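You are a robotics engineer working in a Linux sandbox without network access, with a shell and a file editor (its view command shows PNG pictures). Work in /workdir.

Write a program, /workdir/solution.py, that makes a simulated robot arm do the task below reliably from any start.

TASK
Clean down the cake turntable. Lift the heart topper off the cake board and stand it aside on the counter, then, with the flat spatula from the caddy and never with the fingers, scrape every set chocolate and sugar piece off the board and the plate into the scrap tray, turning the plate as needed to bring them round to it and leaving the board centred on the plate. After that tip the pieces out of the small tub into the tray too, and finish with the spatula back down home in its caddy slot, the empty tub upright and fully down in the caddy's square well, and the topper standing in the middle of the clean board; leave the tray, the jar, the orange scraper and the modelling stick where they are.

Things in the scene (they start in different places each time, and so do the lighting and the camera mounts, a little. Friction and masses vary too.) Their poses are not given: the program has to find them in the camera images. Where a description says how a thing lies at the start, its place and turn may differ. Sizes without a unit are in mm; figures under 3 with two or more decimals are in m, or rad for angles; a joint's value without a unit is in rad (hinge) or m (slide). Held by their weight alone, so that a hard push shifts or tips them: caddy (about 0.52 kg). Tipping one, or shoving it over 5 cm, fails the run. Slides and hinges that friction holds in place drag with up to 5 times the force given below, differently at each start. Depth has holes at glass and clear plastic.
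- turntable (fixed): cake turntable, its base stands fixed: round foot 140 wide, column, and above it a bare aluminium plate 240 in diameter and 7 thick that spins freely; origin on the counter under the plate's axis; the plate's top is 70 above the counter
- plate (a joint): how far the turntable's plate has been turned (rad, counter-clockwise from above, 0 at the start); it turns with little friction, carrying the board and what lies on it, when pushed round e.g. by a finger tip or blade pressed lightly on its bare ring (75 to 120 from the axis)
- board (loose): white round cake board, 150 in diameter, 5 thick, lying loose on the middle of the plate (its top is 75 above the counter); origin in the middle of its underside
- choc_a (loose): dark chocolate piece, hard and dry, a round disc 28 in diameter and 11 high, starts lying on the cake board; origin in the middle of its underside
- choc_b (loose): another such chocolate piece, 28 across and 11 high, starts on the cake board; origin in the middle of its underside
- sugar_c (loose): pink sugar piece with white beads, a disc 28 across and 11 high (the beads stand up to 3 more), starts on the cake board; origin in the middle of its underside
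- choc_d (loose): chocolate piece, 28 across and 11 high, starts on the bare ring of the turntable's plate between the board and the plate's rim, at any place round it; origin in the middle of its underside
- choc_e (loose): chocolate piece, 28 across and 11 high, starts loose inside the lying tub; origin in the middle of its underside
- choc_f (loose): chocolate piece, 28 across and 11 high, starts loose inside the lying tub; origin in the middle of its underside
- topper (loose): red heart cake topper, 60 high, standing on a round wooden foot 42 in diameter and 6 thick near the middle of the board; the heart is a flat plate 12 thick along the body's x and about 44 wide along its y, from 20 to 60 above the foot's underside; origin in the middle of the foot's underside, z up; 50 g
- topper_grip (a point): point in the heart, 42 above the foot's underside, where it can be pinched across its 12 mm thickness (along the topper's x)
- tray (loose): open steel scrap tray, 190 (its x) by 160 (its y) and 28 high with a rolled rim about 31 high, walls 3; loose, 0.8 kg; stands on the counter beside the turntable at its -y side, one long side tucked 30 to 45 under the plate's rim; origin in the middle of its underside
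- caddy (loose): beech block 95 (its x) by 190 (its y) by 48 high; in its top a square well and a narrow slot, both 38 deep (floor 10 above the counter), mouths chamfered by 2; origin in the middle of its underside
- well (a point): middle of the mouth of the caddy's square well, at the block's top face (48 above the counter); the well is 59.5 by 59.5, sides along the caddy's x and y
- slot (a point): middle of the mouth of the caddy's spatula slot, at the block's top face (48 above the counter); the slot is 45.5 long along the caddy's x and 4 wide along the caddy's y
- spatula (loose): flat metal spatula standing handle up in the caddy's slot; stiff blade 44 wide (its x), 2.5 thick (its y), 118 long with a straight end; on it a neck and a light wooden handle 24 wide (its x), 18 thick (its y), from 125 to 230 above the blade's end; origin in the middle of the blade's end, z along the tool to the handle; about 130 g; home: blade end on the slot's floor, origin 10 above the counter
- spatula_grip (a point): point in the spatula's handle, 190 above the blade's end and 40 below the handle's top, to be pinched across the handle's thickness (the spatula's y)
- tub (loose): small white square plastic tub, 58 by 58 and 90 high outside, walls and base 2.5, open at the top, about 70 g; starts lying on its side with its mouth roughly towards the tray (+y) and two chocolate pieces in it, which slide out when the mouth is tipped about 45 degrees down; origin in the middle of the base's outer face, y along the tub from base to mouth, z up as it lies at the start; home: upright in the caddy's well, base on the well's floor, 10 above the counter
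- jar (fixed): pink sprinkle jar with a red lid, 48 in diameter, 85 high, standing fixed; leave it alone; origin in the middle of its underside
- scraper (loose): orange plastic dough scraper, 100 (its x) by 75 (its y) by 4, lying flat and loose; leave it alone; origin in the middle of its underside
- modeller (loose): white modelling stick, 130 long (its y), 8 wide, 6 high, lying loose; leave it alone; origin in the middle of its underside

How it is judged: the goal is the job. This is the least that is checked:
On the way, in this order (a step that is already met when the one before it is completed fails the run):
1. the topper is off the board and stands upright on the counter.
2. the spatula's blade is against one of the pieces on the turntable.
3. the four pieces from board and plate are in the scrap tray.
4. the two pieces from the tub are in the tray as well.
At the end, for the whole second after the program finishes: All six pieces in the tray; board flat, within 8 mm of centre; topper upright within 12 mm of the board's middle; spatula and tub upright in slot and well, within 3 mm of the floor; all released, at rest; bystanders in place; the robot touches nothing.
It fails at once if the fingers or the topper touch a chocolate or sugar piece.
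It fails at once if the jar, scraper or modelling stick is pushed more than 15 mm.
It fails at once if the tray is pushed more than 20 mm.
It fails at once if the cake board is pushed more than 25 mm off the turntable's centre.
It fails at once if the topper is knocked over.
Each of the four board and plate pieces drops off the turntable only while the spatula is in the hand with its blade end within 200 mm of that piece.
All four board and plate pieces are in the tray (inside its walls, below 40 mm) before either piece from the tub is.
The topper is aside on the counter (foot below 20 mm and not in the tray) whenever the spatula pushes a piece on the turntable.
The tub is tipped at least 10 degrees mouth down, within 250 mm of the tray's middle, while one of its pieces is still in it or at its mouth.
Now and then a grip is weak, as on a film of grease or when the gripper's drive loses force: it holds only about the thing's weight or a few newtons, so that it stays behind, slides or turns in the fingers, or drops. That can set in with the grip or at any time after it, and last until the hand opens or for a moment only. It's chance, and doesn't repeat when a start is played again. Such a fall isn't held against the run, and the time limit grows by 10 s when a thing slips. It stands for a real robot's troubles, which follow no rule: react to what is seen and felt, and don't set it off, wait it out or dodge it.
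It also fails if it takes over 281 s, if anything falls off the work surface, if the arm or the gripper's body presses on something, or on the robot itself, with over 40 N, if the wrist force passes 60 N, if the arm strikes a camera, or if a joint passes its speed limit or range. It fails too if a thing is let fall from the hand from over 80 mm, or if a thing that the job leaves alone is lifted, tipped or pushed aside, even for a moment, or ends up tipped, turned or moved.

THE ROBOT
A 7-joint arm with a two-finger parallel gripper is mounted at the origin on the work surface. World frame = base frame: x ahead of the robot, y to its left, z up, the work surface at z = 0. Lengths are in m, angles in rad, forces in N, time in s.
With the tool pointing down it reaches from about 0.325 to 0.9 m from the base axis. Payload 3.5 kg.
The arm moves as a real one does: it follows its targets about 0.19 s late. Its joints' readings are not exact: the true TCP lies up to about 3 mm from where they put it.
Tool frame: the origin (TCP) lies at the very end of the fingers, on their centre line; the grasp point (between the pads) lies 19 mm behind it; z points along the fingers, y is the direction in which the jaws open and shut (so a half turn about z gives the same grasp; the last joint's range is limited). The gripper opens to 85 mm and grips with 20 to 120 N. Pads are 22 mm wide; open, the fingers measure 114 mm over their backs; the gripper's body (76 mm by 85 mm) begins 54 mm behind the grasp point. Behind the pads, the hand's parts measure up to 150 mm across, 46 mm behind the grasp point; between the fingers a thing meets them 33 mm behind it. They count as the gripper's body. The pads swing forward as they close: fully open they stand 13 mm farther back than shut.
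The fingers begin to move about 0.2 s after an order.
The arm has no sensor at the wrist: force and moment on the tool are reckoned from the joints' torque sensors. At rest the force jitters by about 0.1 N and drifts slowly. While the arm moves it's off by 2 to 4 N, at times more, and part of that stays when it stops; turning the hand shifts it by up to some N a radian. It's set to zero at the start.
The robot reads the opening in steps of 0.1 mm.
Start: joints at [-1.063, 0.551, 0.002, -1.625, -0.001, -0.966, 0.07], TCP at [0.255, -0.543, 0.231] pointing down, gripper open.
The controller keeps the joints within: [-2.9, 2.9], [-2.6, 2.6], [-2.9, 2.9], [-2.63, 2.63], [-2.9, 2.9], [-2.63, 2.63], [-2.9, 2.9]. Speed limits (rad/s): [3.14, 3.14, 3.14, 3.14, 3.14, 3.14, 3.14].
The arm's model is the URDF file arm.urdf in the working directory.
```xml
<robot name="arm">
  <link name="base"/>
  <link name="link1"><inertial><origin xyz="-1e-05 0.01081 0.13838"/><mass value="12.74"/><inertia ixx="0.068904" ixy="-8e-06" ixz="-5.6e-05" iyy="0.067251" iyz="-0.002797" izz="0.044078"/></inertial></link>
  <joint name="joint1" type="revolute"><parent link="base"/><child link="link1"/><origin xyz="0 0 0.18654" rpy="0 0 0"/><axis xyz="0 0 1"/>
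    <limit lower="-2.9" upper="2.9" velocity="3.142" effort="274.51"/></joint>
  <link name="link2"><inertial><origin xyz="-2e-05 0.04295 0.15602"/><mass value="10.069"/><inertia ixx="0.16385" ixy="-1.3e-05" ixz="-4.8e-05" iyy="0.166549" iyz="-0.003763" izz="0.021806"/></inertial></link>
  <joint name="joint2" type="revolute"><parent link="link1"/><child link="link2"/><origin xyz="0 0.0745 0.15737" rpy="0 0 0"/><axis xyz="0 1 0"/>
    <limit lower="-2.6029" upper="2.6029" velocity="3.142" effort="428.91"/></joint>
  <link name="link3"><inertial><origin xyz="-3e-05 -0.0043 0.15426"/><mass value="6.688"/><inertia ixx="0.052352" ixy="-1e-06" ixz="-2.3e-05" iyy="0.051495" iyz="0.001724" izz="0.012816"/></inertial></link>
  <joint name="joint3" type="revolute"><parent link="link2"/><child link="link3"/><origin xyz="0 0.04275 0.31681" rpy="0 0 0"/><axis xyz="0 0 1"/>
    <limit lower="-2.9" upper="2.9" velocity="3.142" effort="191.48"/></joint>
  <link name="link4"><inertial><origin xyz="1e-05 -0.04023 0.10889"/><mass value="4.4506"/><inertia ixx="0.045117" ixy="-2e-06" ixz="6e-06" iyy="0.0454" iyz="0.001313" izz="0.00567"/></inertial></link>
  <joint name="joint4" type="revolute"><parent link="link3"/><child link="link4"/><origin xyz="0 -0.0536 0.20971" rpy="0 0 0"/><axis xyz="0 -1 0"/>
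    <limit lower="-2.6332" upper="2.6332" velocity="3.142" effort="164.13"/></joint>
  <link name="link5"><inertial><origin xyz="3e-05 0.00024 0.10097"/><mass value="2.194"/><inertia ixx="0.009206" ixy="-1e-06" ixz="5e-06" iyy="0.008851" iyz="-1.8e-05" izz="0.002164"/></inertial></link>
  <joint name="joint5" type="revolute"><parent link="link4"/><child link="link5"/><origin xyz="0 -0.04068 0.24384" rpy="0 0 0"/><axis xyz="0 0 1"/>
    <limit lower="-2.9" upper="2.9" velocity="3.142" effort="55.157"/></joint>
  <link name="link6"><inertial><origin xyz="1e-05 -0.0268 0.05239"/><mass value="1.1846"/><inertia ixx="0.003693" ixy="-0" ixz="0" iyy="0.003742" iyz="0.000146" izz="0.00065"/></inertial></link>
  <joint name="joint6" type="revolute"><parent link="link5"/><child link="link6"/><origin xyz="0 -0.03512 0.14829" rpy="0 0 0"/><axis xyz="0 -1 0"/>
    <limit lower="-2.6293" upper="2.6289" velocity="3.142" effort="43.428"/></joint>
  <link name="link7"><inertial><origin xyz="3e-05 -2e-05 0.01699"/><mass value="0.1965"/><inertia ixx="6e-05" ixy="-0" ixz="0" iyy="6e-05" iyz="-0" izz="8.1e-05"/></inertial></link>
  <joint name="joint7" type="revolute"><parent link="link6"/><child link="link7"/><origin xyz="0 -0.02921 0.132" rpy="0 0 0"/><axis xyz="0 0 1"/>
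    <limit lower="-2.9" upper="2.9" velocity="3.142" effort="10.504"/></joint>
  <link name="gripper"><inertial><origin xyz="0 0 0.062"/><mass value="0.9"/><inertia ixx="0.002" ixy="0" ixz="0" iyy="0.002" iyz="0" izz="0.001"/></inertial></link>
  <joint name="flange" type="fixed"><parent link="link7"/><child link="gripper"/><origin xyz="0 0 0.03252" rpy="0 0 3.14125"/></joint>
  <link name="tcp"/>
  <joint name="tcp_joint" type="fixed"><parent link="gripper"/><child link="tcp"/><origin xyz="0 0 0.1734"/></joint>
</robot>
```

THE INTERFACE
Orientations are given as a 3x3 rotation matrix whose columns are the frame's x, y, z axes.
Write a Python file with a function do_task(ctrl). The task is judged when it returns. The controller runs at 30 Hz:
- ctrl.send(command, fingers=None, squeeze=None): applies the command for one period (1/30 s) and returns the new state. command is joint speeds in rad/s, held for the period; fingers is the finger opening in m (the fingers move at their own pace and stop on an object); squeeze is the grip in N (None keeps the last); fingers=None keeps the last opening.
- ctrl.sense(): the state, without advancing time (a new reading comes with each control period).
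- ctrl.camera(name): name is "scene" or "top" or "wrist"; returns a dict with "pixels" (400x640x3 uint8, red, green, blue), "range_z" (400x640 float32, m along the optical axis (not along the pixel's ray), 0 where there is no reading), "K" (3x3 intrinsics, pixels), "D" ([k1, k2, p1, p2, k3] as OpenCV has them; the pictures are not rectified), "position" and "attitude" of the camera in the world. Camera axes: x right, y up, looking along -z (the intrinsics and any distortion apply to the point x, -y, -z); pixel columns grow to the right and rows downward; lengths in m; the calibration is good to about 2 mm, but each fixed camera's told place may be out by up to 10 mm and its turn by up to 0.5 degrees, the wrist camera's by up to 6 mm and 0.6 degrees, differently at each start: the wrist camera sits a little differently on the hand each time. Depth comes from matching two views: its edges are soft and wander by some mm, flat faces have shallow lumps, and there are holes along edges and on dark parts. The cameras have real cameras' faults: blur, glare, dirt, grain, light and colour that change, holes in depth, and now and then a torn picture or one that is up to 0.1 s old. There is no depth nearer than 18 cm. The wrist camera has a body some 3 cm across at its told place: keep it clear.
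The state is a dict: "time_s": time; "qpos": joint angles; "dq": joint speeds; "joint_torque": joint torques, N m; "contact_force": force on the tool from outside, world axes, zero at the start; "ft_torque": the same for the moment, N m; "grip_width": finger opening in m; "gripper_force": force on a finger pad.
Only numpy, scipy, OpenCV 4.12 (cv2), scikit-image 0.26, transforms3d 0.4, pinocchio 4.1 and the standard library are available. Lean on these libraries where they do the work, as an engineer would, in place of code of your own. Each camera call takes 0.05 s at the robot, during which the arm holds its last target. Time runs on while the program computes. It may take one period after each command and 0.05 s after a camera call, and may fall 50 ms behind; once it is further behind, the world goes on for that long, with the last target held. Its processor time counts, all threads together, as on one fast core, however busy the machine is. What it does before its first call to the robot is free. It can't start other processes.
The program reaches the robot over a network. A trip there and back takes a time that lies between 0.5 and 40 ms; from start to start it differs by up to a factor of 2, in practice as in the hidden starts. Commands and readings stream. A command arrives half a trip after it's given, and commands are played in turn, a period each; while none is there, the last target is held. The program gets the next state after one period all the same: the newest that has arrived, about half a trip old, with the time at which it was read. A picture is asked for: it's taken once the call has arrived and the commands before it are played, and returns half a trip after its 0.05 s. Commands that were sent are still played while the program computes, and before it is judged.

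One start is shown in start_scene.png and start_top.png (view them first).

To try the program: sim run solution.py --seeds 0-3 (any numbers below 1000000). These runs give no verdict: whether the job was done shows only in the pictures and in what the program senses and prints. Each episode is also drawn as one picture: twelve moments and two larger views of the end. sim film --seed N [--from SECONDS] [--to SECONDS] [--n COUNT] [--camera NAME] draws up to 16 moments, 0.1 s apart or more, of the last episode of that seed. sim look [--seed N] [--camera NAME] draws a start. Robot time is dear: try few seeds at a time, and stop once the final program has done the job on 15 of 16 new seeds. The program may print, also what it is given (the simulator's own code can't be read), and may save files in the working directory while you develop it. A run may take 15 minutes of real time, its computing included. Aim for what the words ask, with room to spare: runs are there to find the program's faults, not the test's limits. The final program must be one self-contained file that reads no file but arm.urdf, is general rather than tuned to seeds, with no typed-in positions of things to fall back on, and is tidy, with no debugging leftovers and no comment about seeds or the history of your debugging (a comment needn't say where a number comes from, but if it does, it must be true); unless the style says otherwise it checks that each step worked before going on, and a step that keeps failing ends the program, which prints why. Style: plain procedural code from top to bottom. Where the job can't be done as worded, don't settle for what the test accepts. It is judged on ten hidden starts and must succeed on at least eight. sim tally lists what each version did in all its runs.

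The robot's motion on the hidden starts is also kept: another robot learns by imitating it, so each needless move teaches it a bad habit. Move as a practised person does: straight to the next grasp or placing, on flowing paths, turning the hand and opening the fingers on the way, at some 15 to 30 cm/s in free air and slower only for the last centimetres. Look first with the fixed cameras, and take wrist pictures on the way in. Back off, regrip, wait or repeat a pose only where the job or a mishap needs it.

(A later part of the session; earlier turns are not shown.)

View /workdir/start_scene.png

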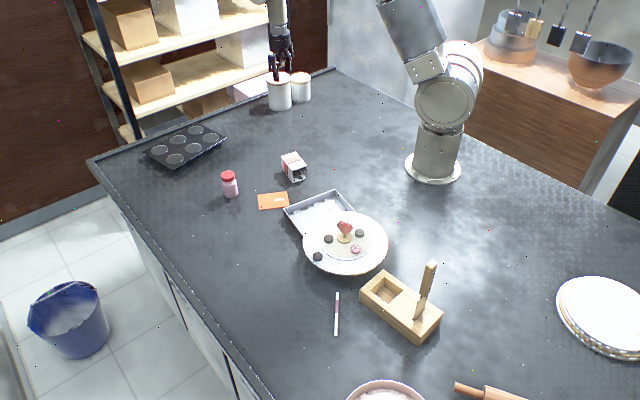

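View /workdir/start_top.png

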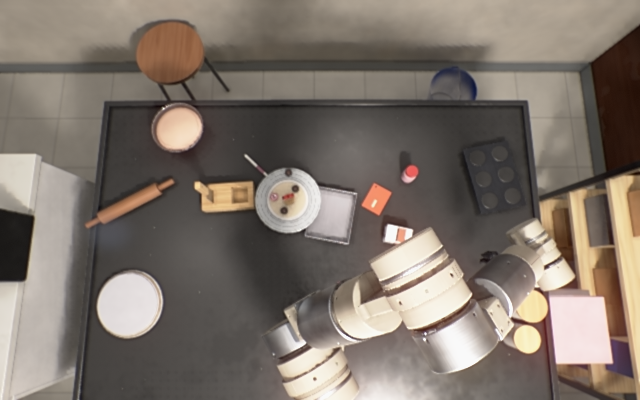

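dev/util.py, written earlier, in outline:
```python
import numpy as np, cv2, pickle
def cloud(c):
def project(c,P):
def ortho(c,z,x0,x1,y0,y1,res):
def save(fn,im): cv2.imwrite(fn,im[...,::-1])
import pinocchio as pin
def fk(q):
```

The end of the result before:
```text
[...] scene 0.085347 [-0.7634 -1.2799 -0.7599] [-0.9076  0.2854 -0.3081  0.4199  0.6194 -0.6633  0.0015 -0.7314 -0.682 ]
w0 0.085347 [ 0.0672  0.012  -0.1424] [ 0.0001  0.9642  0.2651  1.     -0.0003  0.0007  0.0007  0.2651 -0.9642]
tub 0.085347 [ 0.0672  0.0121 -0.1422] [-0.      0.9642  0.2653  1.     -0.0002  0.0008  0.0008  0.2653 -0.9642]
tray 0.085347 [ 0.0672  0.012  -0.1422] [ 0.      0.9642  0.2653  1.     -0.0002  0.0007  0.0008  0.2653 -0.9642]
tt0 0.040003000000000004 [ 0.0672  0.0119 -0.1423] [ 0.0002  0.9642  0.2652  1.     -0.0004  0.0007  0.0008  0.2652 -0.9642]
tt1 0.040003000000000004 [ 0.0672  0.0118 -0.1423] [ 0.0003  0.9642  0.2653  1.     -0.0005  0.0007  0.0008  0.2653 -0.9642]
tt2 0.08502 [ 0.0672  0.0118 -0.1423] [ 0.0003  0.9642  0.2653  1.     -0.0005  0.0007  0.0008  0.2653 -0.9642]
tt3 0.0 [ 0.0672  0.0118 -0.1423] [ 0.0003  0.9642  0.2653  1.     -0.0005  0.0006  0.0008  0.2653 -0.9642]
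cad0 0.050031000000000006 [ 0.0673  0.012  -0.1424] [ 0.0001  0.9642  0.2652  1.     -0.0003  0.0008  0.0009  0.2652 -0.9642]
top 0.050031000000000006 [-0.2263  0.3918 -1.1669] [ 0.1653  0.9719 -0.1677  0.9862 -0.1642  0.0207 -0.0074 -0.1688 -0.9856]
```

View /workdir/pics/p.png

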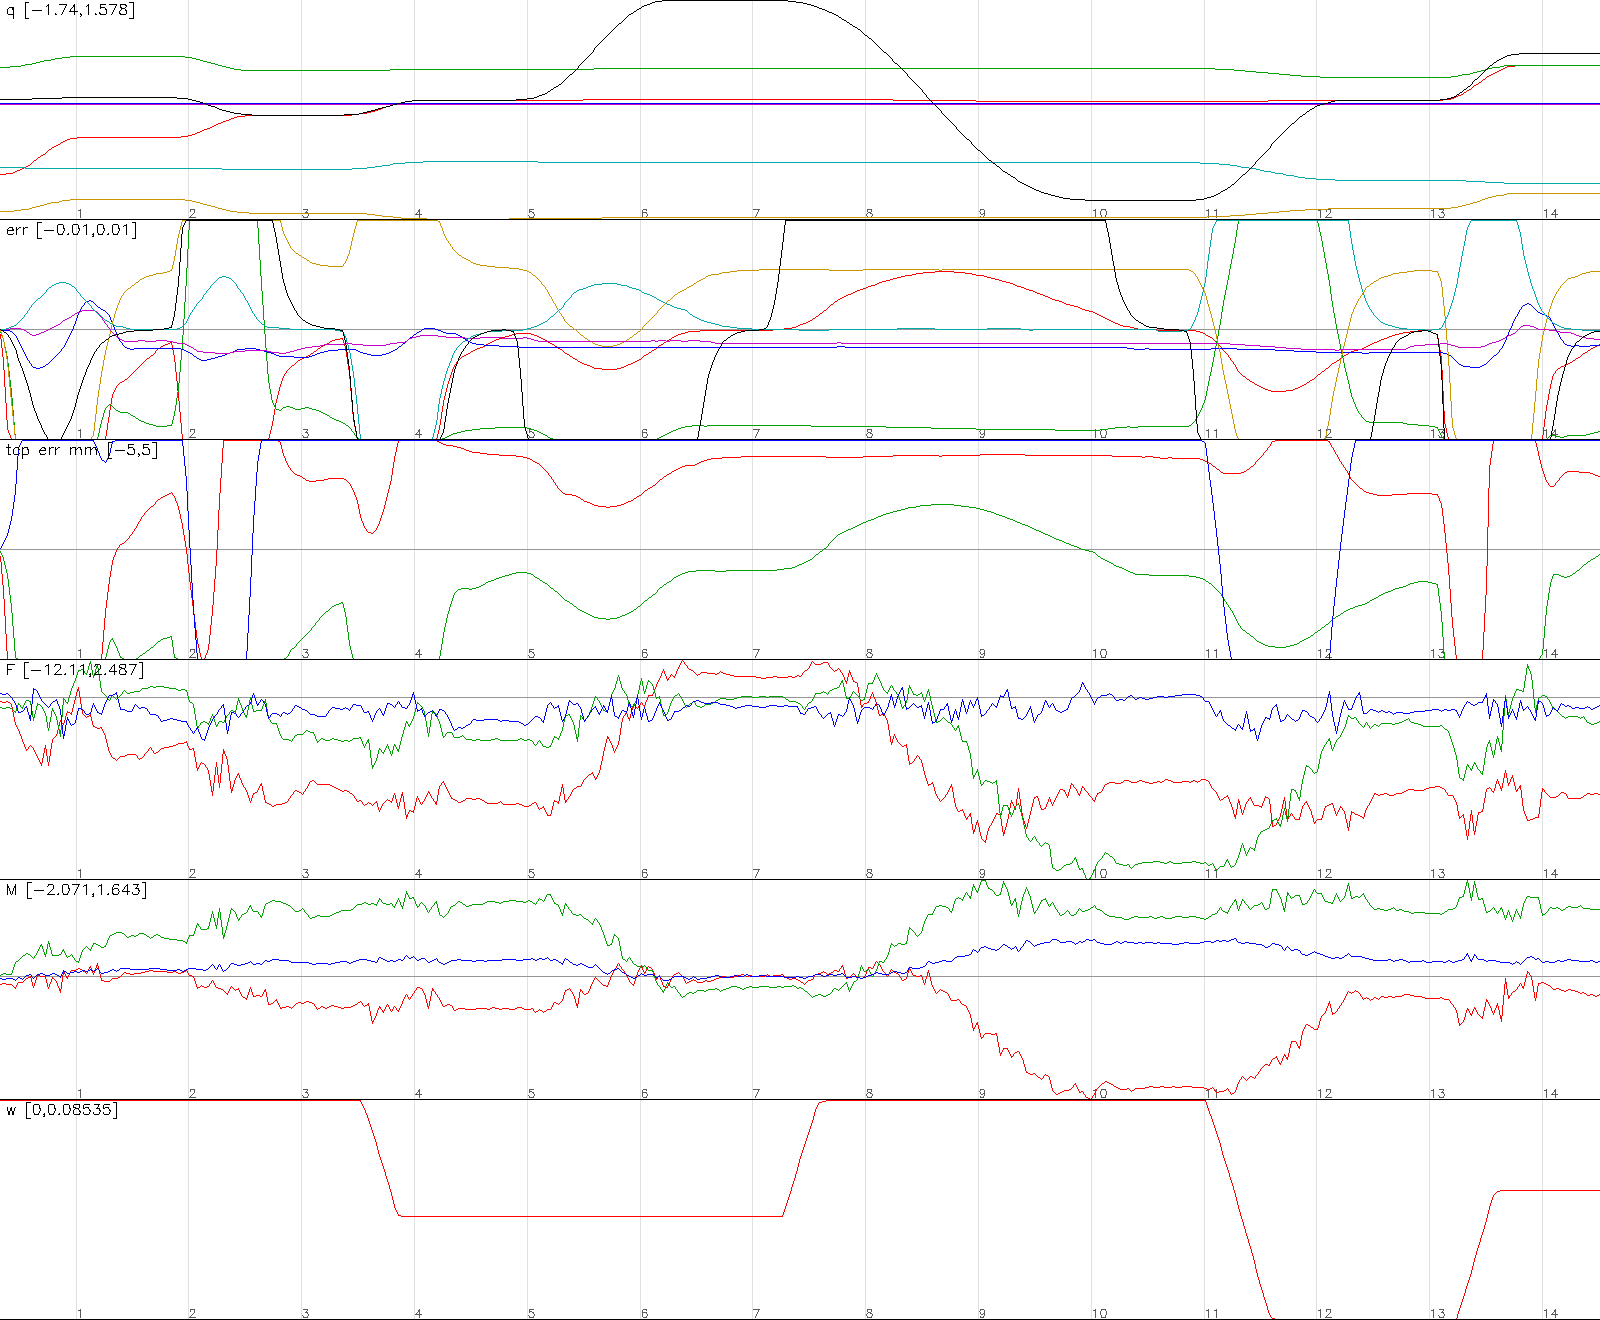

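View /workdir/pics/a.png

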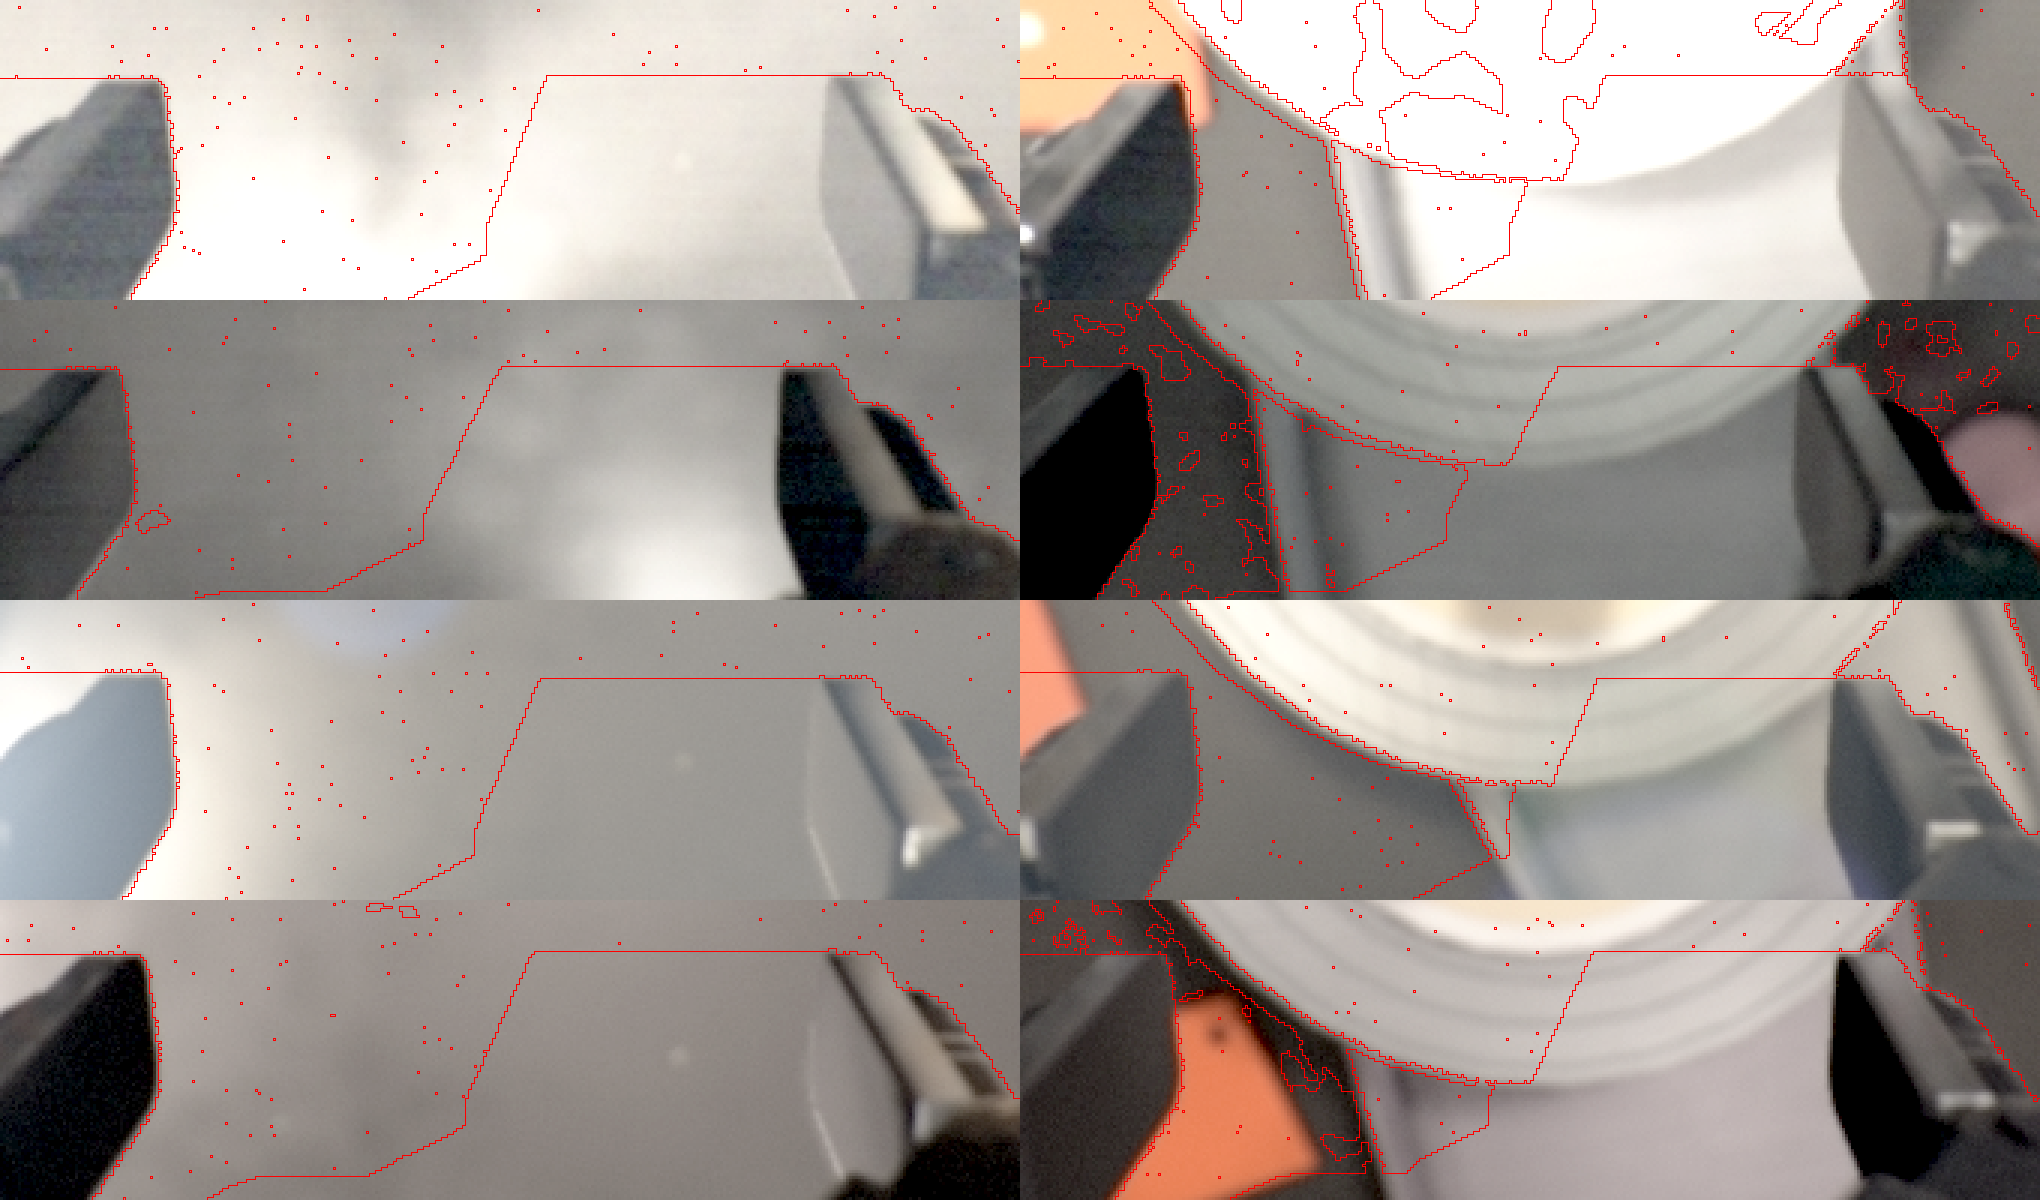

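```bash
cd /workdir; cat > dev/v3.py <<'E'
from util import *
for sd in (0,1):
  log,shots=pickle.load(open(f'data/ex{sd}.pkl','rb'))
  t=np.array([s['time_s'] for q,s in log]); Q=np.array([q for q,s in log]); R=np.array([s['qpos'] for q,s in log])
  print(t[:4]); print(R[:4]); print(Q[:4])
  off=np.array([-1.063, 0.551, 0.002, -1.625, -0.001, -0.966, 0.07])-shots[1][2]['qpos']
  for n,c,s in shots[2:]:
    i=np.argmin(abs(t-s['time_s'])); print(n,(R[i]-Q[i]-off)*1e3, s['joint_torque']-pin.computeGeneralizedGravity(M,DATA,R[i]))
res=np.array([s['joint_torque']-pin.computeGeneralizedGravity(M,DATA,s['qpos']) for q,s in log])
W=np.array([np.linalg.pinv(pin.computeFrameJacobian(M,DATA,r,F,pin.LOCAL_WORLD_ALIGNED).T)@-x for r,x in zip(R,res)])
plot([('res',t,np.clip(res,-4,4)),('F own',t,np.clip(W[:,:3],-10,10)),('F',t,[s['contact_force'] for q,s in log]),('dq',t,[s['dq'] for q,s in log])],h=300)
E
python3 dev/v3.py
```

View /workdir/pics/p.png

View /workdir/pics/film_18_2.png

```text
[0.325  0.3583 0.3917 0.425 ]
[[-1.0631  0.5602  0.0033 -1.63    0.0001 -0.9655  0.0703]
 [-1.0632  0.5602  0.0032 -1.63    0.0001 -0.9655  0.0703]
 [-1.0631  0.5602  0.0033 -1.63    0.0001 -0.9655  0.0703]
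 [-1.0629  0.5603  0.0032 -1.63    0.0001 -0.9656  0.0703]]
[[-1.0627  0.5604  0.0034 -1.6299  0.0001 -0.9655  0.0703]
 [-1.0602  0.5611  0.0034 -1.6291  0.0001 -0.9656  0.0704]
 [-1.0541  0.5629  0.0034 -1.627   0.0001 -0.9657  0.0707]
 [-1.0433  0.5661  0.0034 -1.6234  0.     -0.9658  0.0713]]
tub [-1.2183  0.584  -0.3643  0.3767  0.0642  0.4914  0.4622] [ 3.8767 -5.471  -1.1336  3.8918 -0.5966  0.5094  0.2341]
tray [-0.7885  0.8489 -0.4411  0.6856 -0.2017  0.2689  0.1686] [ 5.3655 -4.5952  5.4741  1.6436  1.7605  1.3819  0.139 ]
tt0 [-0.4422  0.3931 -0.192   0.5512  0.3532  0.3689  0.1289] [ 4.5985  2.4438 -0.7487  3.0743 -0.1751  3.0115  0.3977]
tt1 [-0.0614  0.5097 -0.2341  0.424  -0.1189  0.472   0.3251] [ 3.2675  2.6058 -3.1058  1.1919 -0.652  -0.8822  0.1432]
tt2 [-0.0664  0.4443 -0.3963  0.4723 -0.1151  0.3294  0.1326] [2.7236 3.6131 4.3512 5.1633 2.409  1.6651 0.4791]
tt3 [-0.4097  0.3529 -0.7208  0.2664 -0.2031  0.4356 -0.2002] [ 4.1653 -4.4608  3.385   5.1182  1.2214  1.6308  0.3978]
cad0 [-1.3162  0.0009 -0.1078  0.2894  0.2076  0.3946  0.1554] [ 1.7107  3.4687 -3.694   5.1401 -1.5453  1.812   0.3739]
top [-1.3162  0.0009 -0.1078  0.2894  0.2076  0.3946  0.1554] [ 1.8398  3.3329 -3.6946  5.2511 -1.4714  1.7982  0.3809]
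[0.325  0.3583 0.3917 0.425 ]
[[-1.0631  0.5602  0.0033 -1.63    0.0001 -0.9655  0.0703]
 [-1.0632  0.5602  0.0032 -1.63    0.0001 -0.9655  0.0703]
 [-1.0631  0.5602  0.0033 -1.63    0.0001 -0.9655  0.0703]
 [-1.063   0.5603  0.0032 -1.6299  0.0001 -0.9656  0.0703]]
[[-1.0627  0.5604  0.0034 -1.6298  0.0001 -0.9656  0.0703]
 [-1.0607  0.5614  0.0034 -1.6285  0.0001 -0.9659  0.07  ]
 [-1.0556  0.5637  0.0034 -1.6253  0.0001 -0.9666  0.0692]
 [-1.0466  0.5679  0.0034 -1.6195  0.     -0.9678  0.0679]]
tub [-1.0999  0.443  -0.3624  0.3375  0.0127  0.4073  0.4927] [ 0.9531 -3.407  -3.5086  1.5981 -1.1094 -0.5137  0.0932]
tray [-0.7968  0.8046 -0.4345  0.7209 -0.2023  0.3076  0.1649] [-0.8377 -3.4922 -0.3557 -1.8102  0.0654 -0.4332  0.3519]
tt0 [-0.4376  0.3538 -0.1932  0.5809  0.3785  0.3781  0.1334] [-0.3249 -2.6361 -5.8099 -1.9464 -1.2412  0.3577  0.5538]
tt1 [-0.0666  0.4165 -0.2536  0.4338 -0.1464  0.4724  0.3298] [ 3.1145  4.3196 -2.7671  1.9598 -0.8068 -0.3763  0.0472]
tt2 [-0.0719  0.4636 -0.2458  0.4648 -0.1365  0.4289  0.1368] [-8.5325  4.0091 -7.0042  2.9227 -1.5508  0.0237  0.3102]
tt3 [-0.2882  0.498  -0.555   0.4881 -0.1794  0.3639 -0.0799] [-0.4983 -3.2961 -3.8957  0.7866  0.1042 -0.8246  0.5594]
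cad0 [-1.0044 -0.0018 -0.0978  0.6721  0.5384  0.2626  0.1783] [ 1.5216  3.9068 -4.5631 -3.1994 -0.8192 -0.237   0.4777]
top [-1.0044 -0.0018 -0.0978  0.6721  0.5384  0.2626  0.1783] [ 1.5011  4.1045 -4.6369 -3.0987 -0.8263 -0.2118  0.4891]
```

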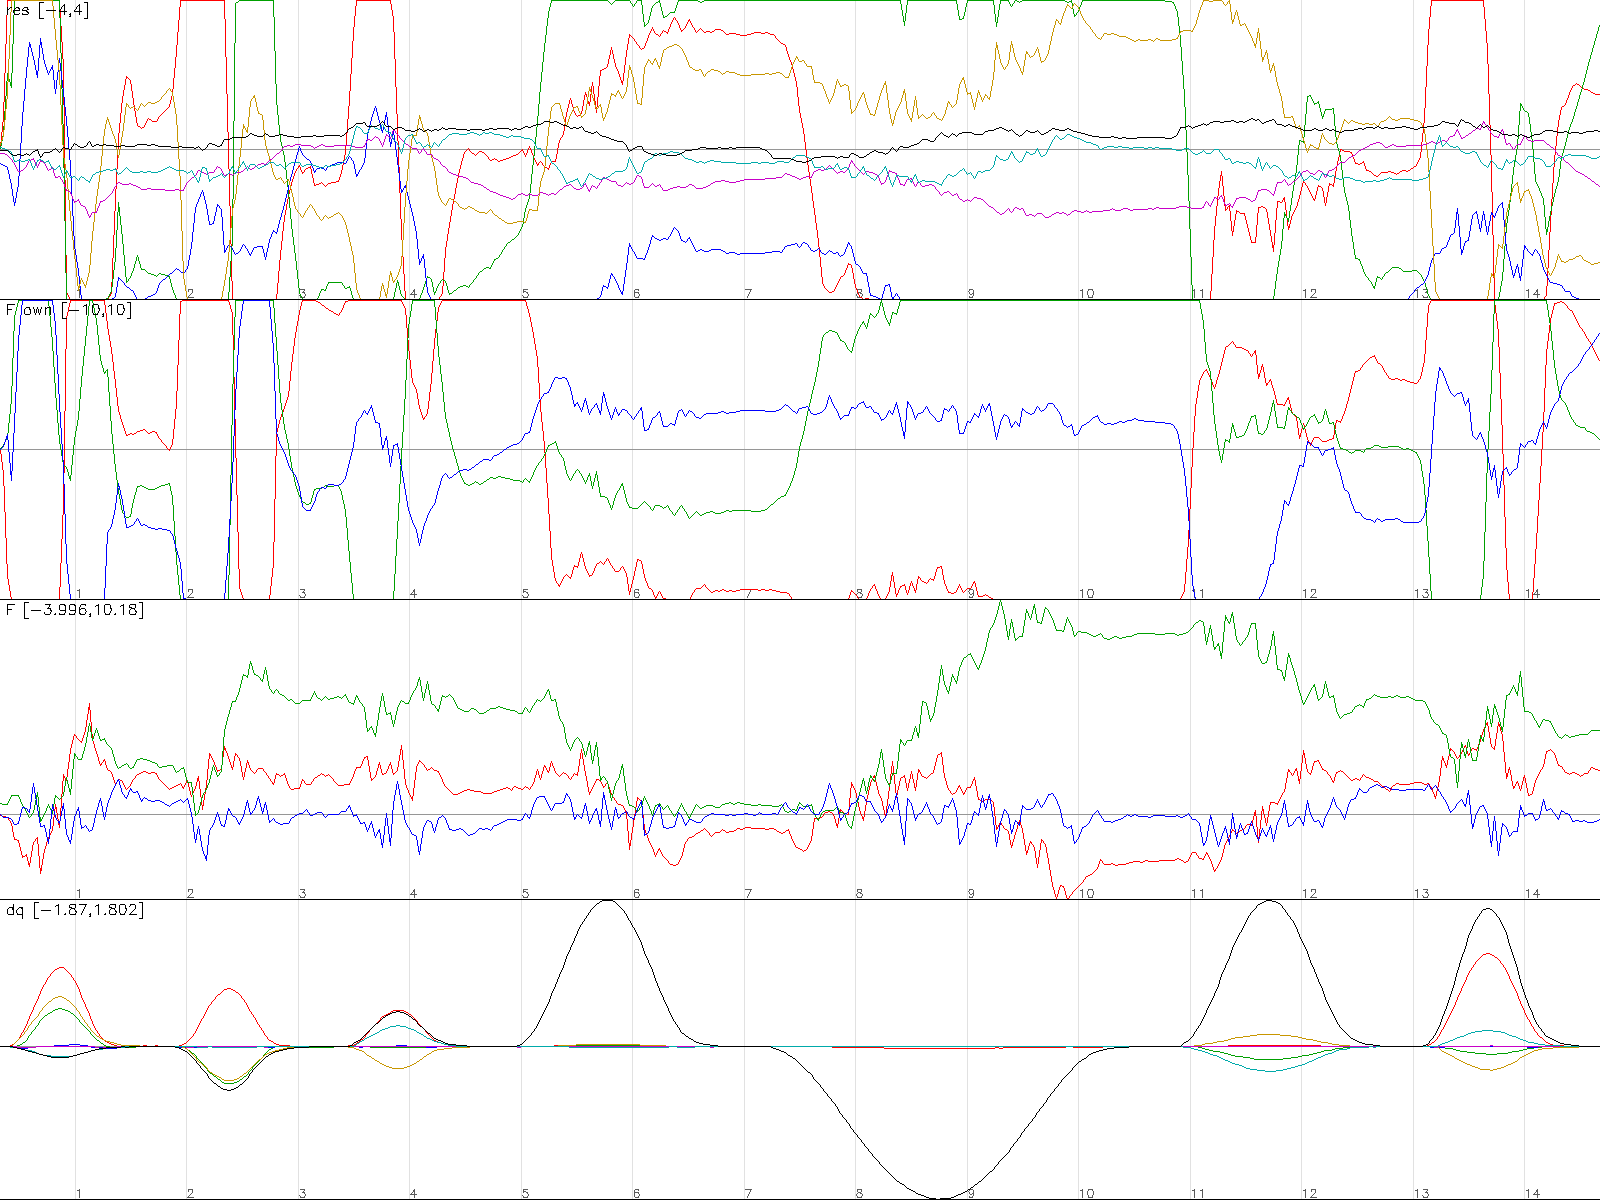

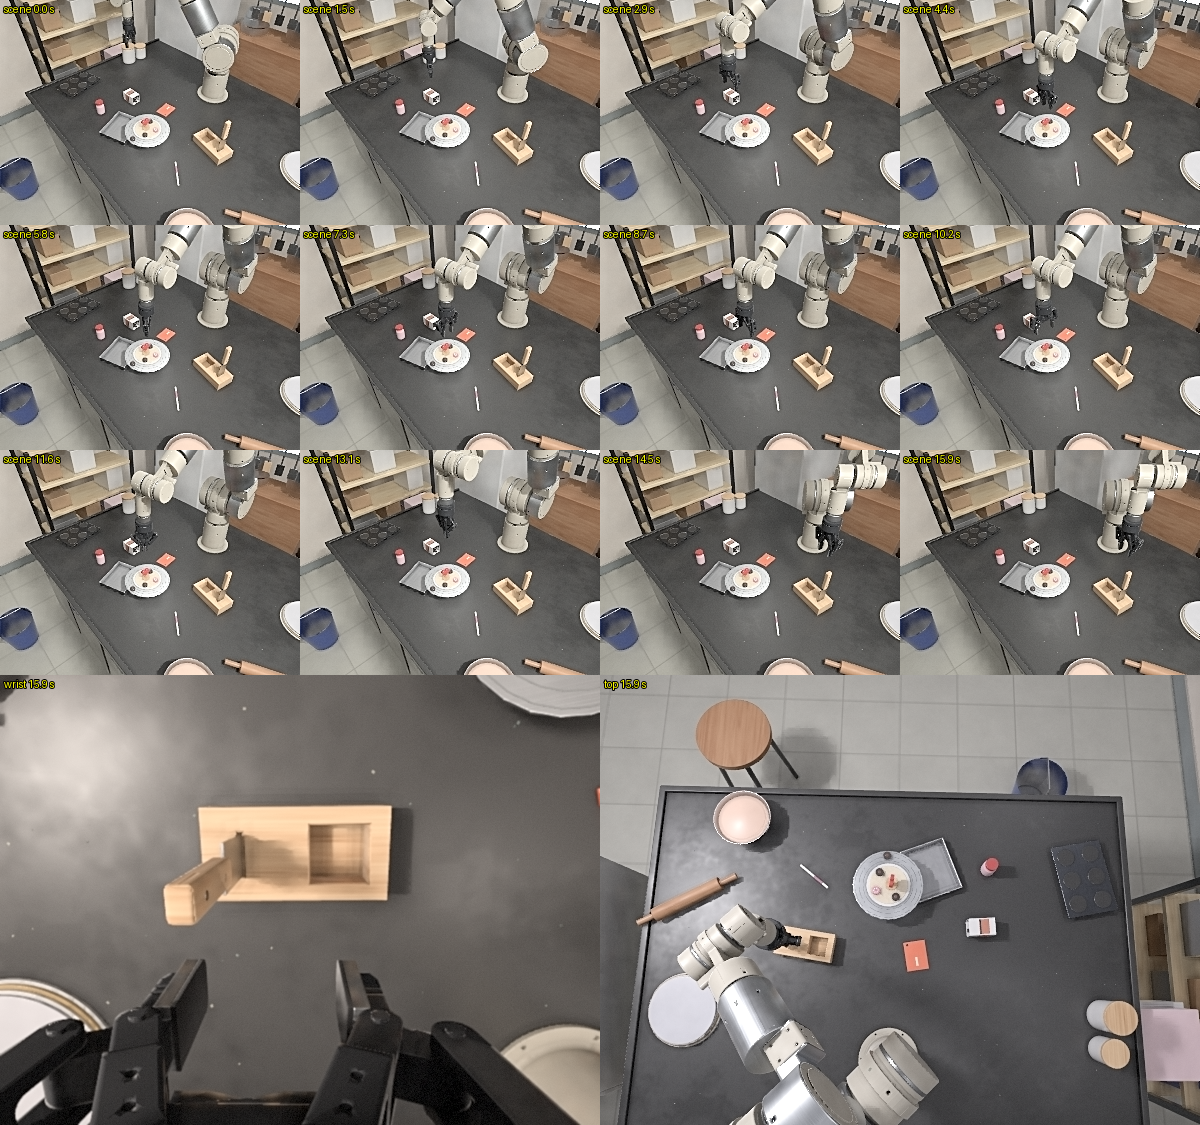

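```bash
cd /workdir; cat > dev/he.py <<'E'
from util import *
from scipy.optimize import least_squares
from scipy import ndimage as ndi
def plane(p):
    for i in range(5):
        c=p.mean(0); n=np.linalg.svd(p-c,full_matrices=False)[2][2]; n*=np.sign(n[2]); r=(p-c)@n; p=p[abs(r)<2.3*r.std()]
    return c,n
def tips(hole):
    hole=cv2.morphologyEx(hole.astype(np.uint8),cv2.MORPH_OPEN,np.ones((3,3)))
    lab,n=ndi.label(hole); hole=np.isin(lab,lab[-1][lab[-1]>0])
    out=[]
    for u0,u1 in((110,150),(335,375)):
        top=np.array([230+np.argmax(hole[230:,u]) for u in range(u0,u1)]); v=int(np.median(top))
        rows=range(v+2,v+8)
        u=np.mean([u1+np.argmin(hole[r,u1:]) for r in rows])
        out.append((u-.5,v-.5))
    return np.array(out)
R0=cv2.Rodrigues(cv2.Rodrigues(np.array([[0.0002,0.9642,0.2652],[1,-0.0004,0.0007],[0.0008,0.2652,-0.9642]]))[0])[0]; t0=np.array([0.0672,0.0119,-0.1423])
if __name__=='__main__':
 for sd in range(4):
  log,shots=pickle.load(open(f'data/ex{sd}.pkl','rb')); S={n:(c,s) for n,c,s in shots}
  obs=[]
  for n in('w0','tub','tray','tt0','tt1','tt2','tt3','cad0'):
    c,s=S[n]; P,ok=cloud(c); pc,pn=plane(P[ok&(abs(P[...,2])<0.012)][::5]); h=(P-pc)@pn
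    T=np.eye(4); T[:3,:3]=c['attitude']@R0.T; T[:3,3]=c['position']-T[:3,:3]@t0
    tocam=lambda p:(p-c['position'])@c['attitude']
    cen=None;extra=''
    if n[:2] in('tt','tr'):
        m=ok&(h>0.05); lab,k=ndi.label(m); m=lab==np.argmax(np.bincount(lab[m])); m=ndi.binary_fill_holes(m)
        e=m&~ndi.binary_erosion(m)
        c2=dict(c); c2['range_z']=np.ones((400,640),np.float32); ray=cloud(c2)[0]-c['position']; r=ray[e]; pts=c['position']+r*((0.070-(c['position']-pc)@pn)/(r@pn))[:,None]
        x=least_squares(lambda x:np.hypot(*(pts[:,:2]-x[:2]).T)-x[2],[*pts[:,:2].mean(0),.12],loss='cauchy',f_scale=.001).x
        cen=np.r_[x[:2],0]; cen[2]=pc[2]+(0.07-(cen[:2]-pc[:2])@pn[:2])/pn[2]; cen=tocam(cen)
        rr=np.hypot(*(P[...,:2]-x[:2]).transpose(2,0,1))
        extra=(round(x[2]*1e3,2),np.median(h[ok&(rr>.085)&(rr<.11)]).round(4))
    obs.append((T,tocam(pc),pn@c['attitude'],cen)); print(n,np.degrees(pn[:2]),round(1e3*(pc[2]+(pc[:2]-c['position'][:2])@pn[:2]),1),extra)
  def res(x):
    R=cv2.Rodrigues(x[:3])[0]@R0; t=t0+x[3:6]; r=[]
    for T,pc,pn,cen in obs:
        r+=list((T[:3,:3]@R@pn)[:2]*0.5); r.append((T[:3,:3]@(R@pc+t)+T[:3,3])[2])
        if cen is not None: r+=list((T[:3,:3]@(R@cen+t)+T[:3,3])[:2]-x[6:8])
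    return np.array(r)*1e3
  o=least_squares(res,np.r_[np.zeros(6),.5,0]); x=o.x; print('seed',sd,np.degrees(x[:3]),x[3:6]*1e3,o.fun.round(1))
  R=cv2.Rodrigues(x[:3])[0]@R0; t=t0+x[3:6]
  hole=np.all([S[n][0]['range_z']==0 for n in('w0','tub','tray')],0); uv=tips(hole); c=S['w0'][0]
  n=cv2.undistortPoints(uv.reshape(-1,1,2),c['K'],c['D']).reshape(-1,2); d=np.c_[n[:,0],-n[:,1],-np.ones(2)]@R.T
  print('TIPS',uv.ravel(),((t+d*((-0.013-t[2])/d[:,2:]))*1e3).ravel())
E
python3 dev/he.py
```

```text
w0 [-0.6575 -0.2912] 1.1 
tub [-0.4192 -0.651 ] 0.8 
tray [-0.0613 -0.7383] 1.7 (np.float64(117.69), np.float64(0.0695))
tt0 [-0.1191 -0.6425] 1.5 (np.float64(117.33), np.float64(0.0697))
tt1 [-0.6419 -0.3227] 0.7 (np.float64(117.69), np.float64(0.0701))
tt2 [ 0.4067 -0.101 ] 1.2 (np.float64(117.74), np.float64(0.0702))
tt3 [-0.028  -0.7248] 1.3 (np.float64(117.36), np.float64(0.0701))
cad0 [ 0.0218 -0.793 ] 0.8 
seed 0 [-0.6766  0.0252 -0.7238] [ 2.9437 -4.4118  1.1972] [-0.6  0.1 -0.2 -0.4 -0.6 -0.3 -0.7 -0.5  0.3 -0.3 -1.1 -1.2  0.4  0.3  0.3  0.3  0.3 -2.1 -0.1  0.1  0.  -2.3 -0.6  0.1 -0.   0.1 -0.4 -0.3  0.  -0.   0.7  1.  -1.  -0.2]
TIPS [184.8333 265.5    428.1667 264.5   ] [  8.0195 -42.9061 -13.       9.1921  51.7999 -13.    ]
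w0 [-0.3299 -0.1877] -0.8 
tub [-0.1598 -0.4829] -1.0 
tray [-0.022  -0.3857] -0.4 (np.float64(117.97), np.float64(0.0696))
tt0 [-0.047  -0.3087] -0.4 (np.float64(117.81), np.float64(0.0697))
tt1 [-0.3231 -0.3189] -1.0 (np.float64(117.83), np.float64(0.0701))
tt2 [ 0.0533 -0.0165] -0.7 (np.float64(118.02), np.float64(0.0701))
tt3 [-0.0133 -0.3735] -0.9 (np.float64(117.79), np.float64(0.0701))
cad0 [ 0.0643 -0.4657] -1.1 
seed 1 [-0.3387  0.0753 -0.7163] [ 2.2096  2.3073 -0.7536] [-0.6  0.2 -0.1 -0.2 -1.4 -0.2 -0.8 -0.3  0.2 -0.3 -0.7 -1.   0.3  0.3  0.1  0.2  0.1 -1.8 -0.  -0.   0.1 -2.5 -0.5  0.2 -0.1 -0.  -0.7 -0.2 -0.2  0.3  0.4  0.9 -1.  -0.2]
TIPS [170.5    262.5    411.3333 261.5   ] [  7.5494 -43.3877 -13.       9.0226  51.5142 -13.    ]
w0 [-0.0274  0.1359] -3.7 
tub [-0.1281  0.0712] -3.4 
tray [-0.2818  0.0237] -3.4 (np.float64(118.55), np.float64(0.0699))
tt0 [-0.3279  0.1175] -3.1 (np.float64(118.38), np.float64(0.0699))
tt1 [ 0.0926 -0.1331] -4.0 (np.float64(118.43), np.float64(0.0703))
tt2 [-0.3384 -0.1733] -3.5 (np.float64(118.59), np.float64(0.0704))
tt3 [-0.1539  0.015 ] -4.3 (np.float64(118.35), np.float64(0.0703))
cad0 [ 0.0551 -0.0091] -4.3 
seed 2 [ 0.0789 -0.1335 -1.1721] [ 5.1841 -2.1057 -3.658 ] [-0.5 -0.2 -0.1 -0.5 -0.5  0.3 -1.3 -0.4  0.1 -0.3 -0.3 -1.7  0.4  0.5  0.1 -0.   0.2 -2.2  0.1 -0.  -0.  -2.2 -0.3  0.2  0.  -0.  -0.2 -0.4 -0.6  0.2  0.4  1.4 -0.8 -0.4]
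TIPS [185.1667 263.5    423.     265.5   ] [  7.5627 -43.897  -13.       8.8055  52.337  -13.    ]
w0 [-0.4406 -0.2484] 1.0 
tub [-0.2755 -0.396 ] 1.1 
tray [-0.0523 -0.5135] 1.8 (np.float64(118.04), np.float64(0.0697))
tt0 [-0.0753 -0.406 ] 1.9 (np.float64(117.89), np.float64(0.0697))
tt1 [-0.412  -0.3639] 0.9 (np.float64(118.09), np.float64(0.0702))
tt2 [ 0.2191 -0.0389] 1.4 (np.float64(118.22), np.float64(0.0703))
tt3 [ 0.0408 -0.5132] 1.3 (np.float64(117.9), np.float64(0.0702))
cad0 [ 0.1228 -0.5879] 0.8 
seed 3 [-0.4471  0.0622 -0.9074] [-0.3859 -2.3449  1.3063] [-0.6 -0.1 -0.3 -0.5  0.1 -0.2 -0.9 -0.5  0.3 -0.2 -0.7 -1.2  0.5  0.5 -0.   0.2  0.3 -2.3 -0.1 -0.   0.1 -2.  -0.5  0.2 -0.1 -0.  -0.2 -0.5 -0.1  0.3  0.5  1.2 -1.1 -0.3]
TIPS [179.  257.5 424.5 256.5] [  7.9209 -43.1435 -13.       9.5982  51.6788 -13.    ]
```

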